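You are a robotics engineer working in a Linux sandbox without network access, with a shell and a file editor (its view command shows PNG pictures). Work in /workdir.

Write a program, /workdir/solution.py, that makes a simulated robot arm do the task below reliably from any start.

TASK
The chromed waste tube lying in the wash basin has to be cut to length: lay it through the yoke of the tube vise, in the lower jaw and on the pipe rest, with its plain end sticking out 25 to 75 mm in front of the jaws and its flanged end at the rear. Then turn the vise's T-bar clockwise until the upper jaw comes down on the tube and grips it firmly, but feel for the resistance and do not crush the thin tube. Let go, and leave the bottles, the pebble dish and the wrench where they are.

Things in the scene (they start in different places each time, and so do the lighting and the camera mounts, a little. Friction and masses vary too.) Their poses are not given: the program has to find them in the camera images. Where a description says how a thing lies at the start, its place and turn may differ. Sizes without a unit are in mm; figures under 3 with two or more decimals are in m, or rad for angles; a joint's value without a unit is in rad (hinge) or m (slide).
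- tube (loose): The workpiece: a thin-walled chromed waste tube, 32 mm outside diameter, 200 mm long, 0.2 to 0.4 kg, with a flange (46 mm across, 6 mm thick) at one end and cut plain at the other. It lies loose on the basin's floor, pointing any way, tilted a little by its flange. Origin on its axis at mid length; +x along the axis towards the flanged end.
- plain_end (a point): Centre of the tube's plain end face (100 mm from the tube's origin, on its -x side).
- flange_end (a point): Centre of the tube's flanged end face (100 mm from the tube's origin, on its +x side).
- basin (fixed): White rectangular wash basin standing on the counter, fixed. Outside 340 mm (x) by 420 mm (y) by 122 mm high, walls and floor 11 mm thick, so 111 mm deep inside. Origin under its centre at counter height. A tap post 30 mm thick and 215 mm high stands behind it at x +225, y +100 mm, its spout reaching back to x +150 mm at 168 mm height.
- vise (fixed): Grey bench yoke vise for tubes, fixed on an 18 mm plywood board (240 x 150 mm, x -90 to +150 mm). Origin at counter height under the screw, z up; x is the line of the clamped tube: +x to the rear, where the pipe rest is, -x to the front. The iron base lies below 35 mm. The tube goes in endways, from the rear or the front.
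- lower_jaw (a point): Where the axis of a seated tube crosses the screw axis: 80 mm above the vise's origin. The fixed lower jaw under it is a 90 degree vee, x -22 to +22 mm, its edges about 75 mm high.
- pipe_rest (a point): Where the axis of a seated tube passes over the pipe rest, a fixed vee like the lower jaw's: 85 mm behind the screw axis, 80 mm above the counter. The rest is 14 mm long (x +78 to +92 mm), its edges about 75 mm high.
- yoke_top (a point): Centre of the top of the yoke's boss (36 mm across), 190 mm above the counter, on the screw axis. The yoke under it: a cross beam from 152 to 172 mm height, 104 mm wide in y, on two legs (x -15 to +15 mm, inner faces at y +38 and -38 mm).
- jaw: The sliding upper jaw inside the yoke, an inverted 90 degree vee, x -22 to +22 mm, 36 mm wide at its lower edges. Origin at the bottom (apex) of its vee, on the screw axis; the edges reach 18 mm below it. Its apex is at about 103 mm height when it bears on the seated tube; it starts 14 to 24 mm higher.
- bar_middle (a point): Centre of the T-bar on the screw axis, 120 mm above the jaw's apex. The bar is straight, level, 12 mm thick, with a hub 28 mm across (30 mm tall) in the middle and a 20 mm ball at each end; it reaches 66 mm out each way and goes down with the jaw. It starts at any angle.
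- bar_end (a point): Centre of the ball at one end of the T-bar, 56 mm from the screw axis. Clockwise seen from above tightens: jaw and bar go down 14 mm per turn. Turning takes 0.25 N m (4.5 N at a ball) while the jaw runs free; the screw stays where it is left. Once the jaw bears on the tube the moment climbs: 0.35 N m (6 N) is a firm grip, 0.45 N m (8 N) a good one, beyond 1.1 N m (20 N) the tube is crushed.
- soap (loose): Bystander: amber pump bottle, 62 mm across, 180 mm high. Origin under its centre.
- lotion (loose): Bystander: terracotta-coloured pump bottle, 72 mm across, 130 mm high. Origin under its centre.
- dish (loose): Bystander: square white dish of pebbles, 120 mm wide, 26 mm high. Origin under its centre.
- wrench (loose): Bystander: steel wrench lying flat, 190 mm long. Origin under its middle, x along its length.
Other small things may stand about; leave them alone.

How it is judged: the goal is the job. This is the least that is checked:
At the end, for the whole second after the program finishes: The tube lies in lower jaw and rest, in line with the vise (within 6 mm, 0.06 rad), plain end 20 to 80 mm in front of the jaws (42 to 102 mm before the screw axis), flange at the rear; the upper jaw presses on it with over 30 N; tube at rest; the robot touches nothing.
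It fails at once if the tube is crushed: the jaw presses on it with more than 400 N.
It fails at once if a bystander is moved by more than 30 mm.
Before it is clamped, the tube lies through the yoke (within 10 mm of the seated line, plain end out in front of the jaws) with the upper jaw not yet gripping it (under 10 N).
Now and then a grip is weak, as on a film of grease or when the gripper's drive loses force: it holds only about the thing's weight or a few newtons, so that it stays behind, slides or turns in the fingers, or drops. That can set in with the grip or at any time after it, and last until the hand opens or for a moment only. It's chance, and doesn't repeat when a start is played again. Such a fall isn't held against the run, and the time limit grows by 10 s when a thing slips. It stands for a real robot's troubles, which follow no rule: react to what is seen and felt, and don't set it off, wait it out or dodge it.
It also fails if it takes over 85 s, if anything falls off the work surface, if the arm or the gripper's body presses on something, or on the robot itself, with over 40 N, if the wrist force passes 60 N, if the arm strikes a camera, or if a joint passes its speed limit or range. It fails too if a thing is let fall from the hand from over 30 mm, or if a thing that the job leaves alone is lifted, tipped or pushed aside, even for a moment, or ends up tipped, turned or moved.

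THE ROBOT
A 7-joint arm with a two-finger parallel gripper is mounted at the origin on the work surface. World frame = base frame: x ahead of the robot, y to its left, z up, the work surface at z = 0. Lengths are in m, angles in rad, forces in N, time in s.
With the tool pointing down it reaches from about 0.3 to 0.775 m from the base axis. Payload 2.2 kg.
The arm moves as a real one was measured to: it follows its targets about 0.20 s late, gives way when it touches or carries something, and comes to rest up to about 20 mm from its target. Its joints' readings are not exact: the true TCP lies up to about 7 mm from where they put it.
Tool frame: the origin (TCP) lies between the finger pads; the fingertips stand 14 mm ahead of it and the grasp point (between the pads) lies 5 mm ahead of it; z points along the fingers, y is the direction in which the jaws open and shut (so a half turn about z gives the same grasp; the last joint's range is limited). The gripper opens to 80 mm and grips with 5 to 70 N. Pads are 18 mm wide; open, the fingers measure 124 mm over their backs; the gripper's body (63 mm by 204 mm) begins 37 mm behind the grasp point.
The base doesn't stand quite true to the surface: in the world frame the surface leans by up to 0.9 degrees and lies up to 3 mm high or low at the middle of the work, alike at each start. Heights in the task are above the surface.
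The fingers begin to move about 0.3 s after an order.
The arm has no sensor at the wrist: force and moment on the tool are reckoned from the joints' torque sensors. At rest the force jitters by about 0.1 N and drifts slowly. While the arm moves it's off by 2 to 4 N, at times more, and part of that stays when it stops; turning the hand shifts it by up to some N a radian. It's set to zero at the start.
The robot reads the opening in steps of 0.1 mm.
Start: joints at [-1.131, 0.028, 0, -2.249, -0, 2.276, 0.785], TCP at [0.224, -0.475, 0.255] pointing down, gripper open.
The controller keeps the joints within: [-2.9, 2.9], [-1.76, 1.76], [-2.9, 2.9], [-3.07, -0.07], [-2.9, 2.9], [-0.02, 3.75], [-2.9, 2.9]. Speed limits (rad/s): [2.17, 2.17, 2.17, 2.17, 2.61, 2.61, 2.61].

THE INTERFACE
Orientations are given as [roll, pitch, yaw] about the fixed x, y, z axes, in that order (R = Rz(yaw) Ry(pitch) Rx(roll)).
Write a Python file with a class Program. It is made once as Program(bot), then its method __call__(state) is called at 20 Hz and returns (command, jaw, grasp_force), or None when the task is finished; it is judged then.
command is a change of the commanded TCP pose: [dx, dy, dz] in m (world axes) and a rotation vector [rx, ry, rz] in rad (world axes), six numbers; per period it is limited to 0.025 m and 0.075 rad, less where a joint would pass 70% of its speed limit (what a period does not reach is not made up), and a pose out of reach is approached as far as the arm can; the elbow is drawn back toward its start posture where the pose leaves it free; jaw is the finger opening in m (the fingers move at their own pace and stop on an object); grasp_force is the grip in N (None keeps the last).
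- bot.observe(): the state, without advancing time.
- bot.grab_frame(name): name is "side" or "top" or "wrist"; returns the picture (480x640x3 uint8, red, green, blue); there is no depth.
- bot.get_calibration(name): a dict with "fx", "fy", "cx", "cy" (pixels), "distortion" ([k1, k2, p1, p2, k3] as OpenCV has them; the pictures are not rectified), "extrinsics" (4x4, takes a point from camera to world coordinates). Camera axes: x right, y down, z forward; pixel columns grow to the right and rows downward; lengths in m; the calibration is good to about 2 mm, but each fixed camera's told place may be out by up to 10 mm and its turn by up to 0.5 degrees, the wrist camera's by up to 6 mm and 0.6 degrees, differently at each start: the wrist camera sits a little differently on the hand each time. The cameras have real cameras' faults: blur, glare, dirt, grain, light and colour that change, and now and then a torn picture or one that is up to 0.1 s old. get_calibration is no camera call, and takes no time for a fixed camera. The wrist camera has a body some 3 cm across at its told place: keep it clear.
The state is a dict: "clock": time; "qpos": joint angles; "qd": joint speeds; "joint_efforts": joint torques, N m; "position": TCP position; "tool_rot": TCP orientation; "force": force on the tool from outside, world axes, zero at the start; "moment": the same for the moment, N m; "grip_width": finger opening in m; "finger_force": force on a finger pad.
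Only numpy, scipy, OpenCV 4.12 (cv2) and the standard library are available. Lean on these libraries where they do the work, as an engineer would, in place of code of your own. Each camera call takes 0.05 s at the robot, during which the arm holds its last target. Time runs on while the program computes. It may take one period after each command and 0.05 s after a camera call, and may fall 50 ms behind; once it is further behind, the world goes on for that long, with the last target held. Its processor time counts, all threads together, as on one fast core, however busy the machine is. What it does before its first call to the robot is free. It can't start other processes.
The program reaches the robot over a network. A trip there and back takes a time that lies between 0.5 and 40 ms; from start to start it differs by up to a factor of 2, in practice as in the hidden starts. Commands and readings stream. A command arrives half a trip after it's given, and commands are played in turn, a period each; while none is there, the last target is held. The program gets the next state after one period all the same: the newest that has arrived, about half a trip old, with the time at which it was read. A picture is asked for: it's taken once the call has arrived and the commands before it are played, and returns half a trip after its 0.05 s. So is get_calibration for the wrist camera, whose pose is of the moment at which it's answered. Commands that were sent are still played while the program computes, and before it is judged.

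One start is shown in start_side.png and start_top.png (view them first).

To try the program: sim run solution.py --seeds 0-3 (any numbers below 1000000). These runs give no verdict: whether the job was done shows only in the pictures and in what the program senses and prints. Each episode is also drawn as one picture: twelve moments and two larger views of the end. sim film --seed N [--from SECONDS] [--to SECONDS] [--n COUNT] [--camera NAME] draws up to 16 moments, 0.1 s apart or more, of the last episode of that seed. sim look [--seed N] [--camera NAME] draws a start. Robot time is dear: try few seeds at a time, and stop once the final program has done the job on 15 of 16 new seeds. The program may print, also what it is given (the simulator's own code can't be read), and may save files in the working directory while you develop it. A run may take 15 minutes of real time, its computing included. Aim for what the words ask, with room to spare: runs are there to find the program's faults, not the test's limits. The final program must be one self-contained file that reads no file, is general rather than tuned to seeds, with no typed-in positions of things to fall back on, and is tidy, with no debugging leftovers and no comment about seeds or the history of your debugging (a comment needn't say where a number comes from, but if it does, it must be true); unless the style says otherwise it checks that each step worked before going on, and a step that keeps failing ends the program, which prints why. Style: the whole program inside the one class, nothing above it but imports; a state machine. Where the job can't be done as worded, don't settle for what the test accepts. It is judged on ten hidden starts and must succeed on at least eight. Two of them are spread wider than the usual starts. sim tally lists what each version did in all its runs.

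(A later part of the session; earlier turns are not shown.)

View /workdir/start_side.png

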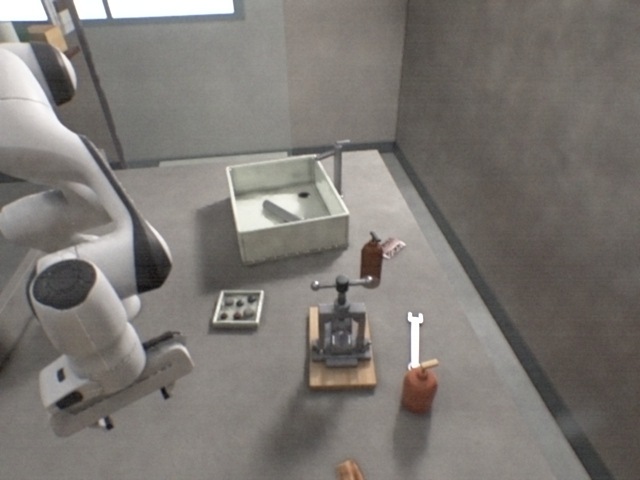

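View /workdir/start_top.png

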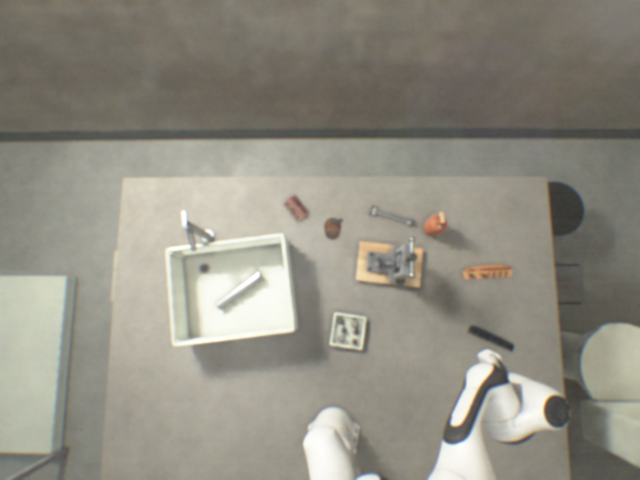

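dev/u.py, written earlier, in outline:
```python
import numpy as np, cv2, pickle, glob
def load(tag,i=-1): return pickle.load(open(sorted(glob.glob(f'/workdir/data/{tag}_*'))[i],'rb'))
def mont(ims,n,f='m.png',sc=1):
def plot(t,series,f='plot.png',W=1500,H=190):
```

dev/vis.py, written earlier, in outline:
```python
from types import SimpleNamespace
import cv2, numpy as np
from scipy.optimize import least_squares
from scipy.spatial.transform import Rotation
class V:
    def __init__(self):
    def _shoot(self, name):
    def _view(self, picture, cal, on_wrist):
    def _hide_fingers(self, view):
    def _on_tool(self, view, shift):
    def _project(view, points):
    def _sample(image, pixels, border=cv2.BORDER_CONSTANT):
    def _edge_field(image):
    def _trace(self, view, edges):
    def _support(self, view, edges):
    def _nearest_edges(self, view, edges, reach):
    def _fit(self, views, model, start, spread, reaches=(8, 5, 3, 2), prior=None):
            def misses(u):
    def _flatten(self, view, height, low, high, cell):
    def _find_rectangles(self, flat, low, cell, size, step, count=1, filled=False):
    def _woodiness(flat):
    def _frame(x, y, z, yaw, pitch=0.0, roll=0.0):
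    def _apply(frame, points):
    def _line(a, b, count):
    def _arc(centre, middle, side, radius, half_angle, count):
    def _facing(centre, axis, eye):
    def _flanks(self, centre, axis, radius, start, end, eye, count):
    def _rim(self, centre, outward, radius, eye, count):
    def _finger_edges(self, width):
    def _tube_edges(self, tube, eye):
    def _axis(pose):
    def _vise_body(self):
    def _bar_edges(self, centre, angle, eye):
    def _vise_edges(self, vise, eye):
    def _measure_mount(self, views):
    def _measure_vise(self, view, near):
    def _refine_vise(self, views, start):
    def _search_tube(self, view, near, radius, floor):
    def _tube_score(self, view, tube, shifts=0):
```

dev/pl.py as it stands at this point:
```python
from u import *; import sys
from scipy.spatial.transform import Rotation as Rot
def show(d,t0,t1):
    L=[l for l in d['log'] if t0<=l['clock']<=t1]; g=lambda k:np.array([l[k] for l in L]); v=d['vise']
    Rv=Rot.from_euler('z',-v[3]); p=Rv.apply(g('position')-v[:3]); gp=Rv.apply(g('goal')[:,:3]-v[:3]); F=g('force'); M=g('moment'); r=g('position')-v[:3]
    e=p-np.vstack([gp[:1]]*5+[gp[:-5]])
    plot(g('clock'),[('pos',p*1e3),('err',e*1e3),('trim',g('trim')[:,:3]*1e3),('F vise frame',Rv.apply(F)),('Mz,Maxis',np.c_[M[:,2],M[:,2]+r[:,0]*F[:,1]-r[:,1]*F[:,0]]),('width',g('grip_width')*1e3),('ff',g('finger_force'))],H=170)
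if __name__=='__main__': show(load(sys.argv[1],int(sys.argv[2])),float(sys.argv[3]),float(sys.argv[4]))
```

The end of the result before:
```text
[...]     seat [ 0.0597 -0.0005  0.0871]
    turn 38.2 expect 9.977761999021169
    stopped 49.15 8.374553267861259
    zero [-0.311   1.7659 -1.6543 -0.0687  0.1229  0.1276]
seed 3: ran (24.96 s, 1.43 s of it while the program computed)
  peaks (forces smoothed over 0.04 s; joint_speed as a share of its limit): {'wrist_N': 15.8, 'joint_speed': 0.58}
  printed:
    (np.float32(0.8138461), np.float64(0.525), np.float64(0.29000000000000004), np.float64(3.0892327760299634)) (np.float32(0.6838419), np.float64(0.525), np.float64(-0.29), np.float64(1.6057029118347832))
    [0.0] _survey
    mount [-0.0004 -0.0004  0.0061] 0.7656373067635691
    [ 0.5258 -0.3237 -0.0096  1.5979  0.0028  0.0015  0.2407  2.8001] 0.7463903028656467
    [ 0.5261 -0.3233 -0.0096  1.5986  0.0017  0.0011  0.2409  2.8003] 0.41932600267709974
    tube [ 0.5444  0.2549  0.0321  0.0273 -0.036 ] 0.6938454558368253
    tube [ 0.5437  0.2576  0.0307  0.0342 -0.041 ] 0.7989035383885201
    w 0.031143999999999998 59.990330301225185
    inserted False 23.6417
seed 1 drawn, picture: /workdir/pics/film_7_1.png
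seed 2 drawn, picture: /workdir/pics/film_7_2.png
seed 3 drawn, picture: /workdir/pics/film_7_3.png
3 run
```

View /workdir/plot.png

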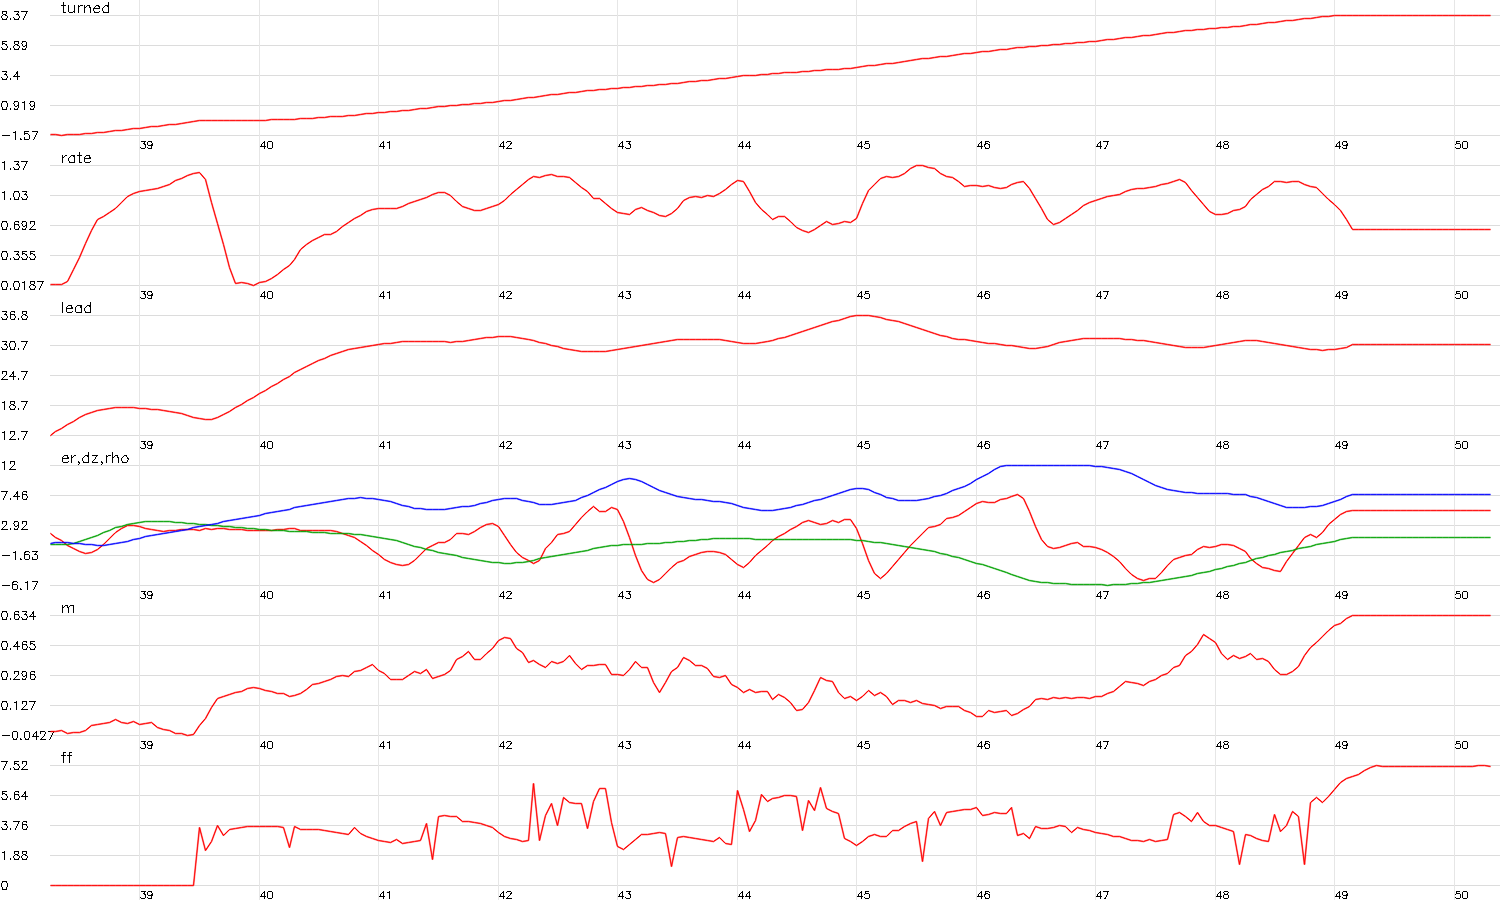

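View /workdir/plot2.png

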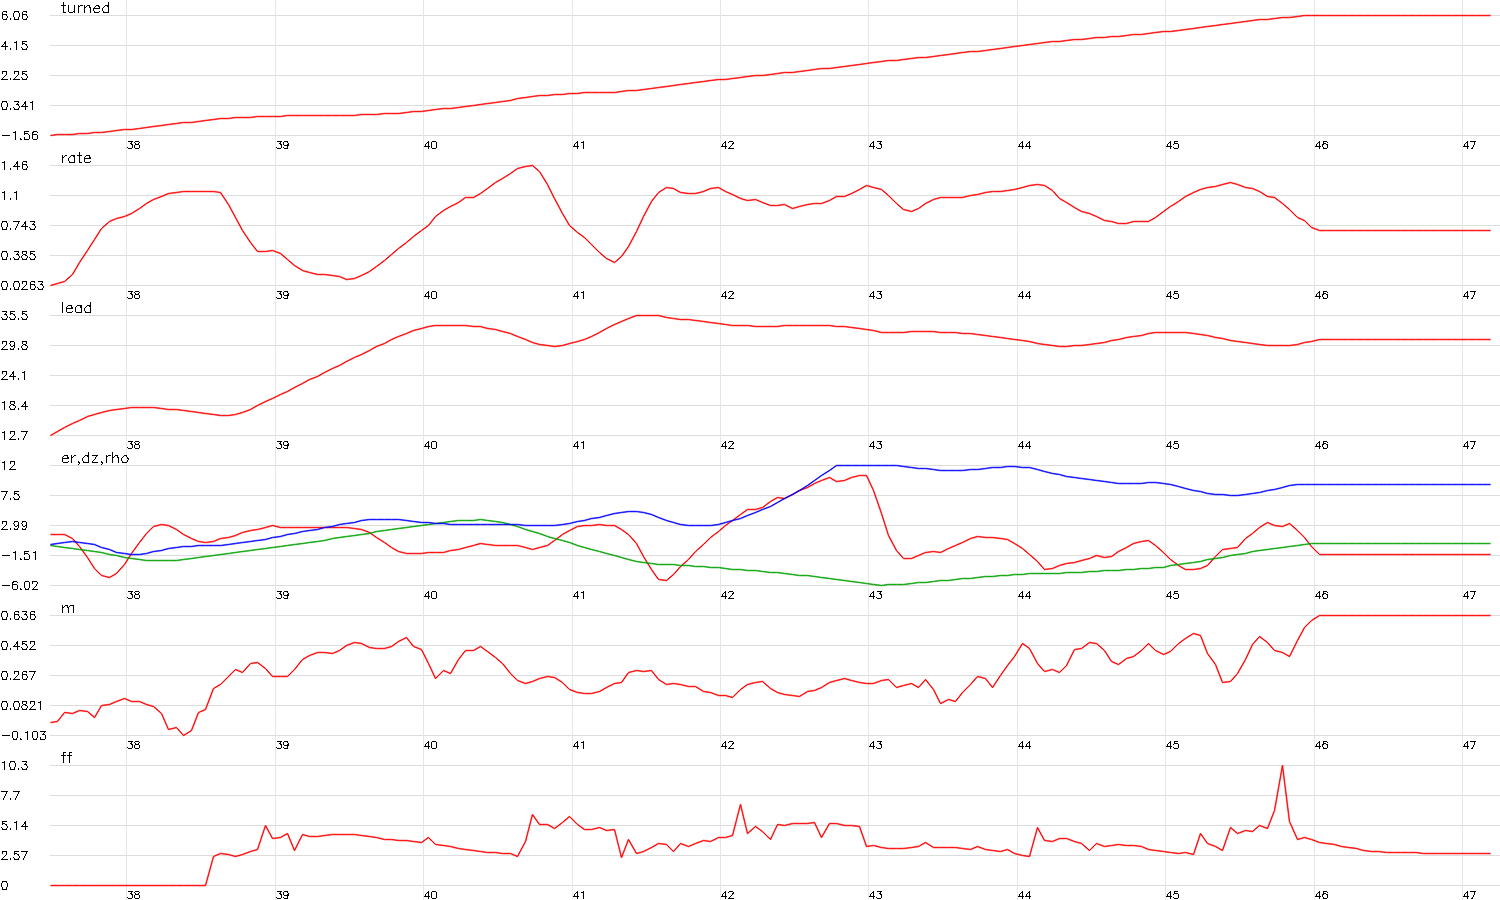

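```bash
cd /workdir/dev; ls -l ../data; cat > t3.py <<'E'
from u import *; from vis import *; import time
P=V(); ims=[]
for i in range(4):
    d=load('r',i); S={s['name']:s for s in d['shots']}; P.mount=d['mount']; P.mount_shift=S['vC']['shift']
    for k in ['vA','vC']:
        P.state=S[k]['st']; v=P._view(S[k]['im'],S[k]['c'],True)
        ims.append(draw(P,v,P._vise_edges(d['vise'],v.pose[:3,3]))[:,340:1000])
mont(ims,4,sc=.75)
ims=[]
for i in range(4):
    d=load('r',i); S={s['name']:s for s in d['shots']}
    ims+=[S[k]['im'] if k in S else S['bB']['im']*0 for k in ['bB','held0','held2','free']]
mont(ims,4,'m2.png',.7)
E
python3 t3.py; python3 pl.py r -1 11 25
```

View /workdir/m.png

View /workdir/m2.png

```text
total 76736
-rw-r--r-- 1 agent agent  5531599 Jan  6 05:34 p0_1799213664.006.pkl
-rw-r--r-- 1 agent agent  5531599 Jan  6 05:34 p0_1799213664.019.pkl
-rw-r--r-- 1 agent agent 13309297 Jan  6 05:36 p1_1799213811.813.pkl
-rw-r--r-- 1 agent agent 15648786 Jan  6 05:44 r_1799214273.994.pkl
-rw-r--r-- 1 agent agent  9501965 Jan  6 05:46 r_1799214372.223.pkl
-rw-r--r-- 1 agent agent 14495924 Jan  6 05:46 r_1799214398.868.pkl
-rw-r--r-- 1 agent agent 14541070 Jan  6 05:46 r_1799214400.052.pkl
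```

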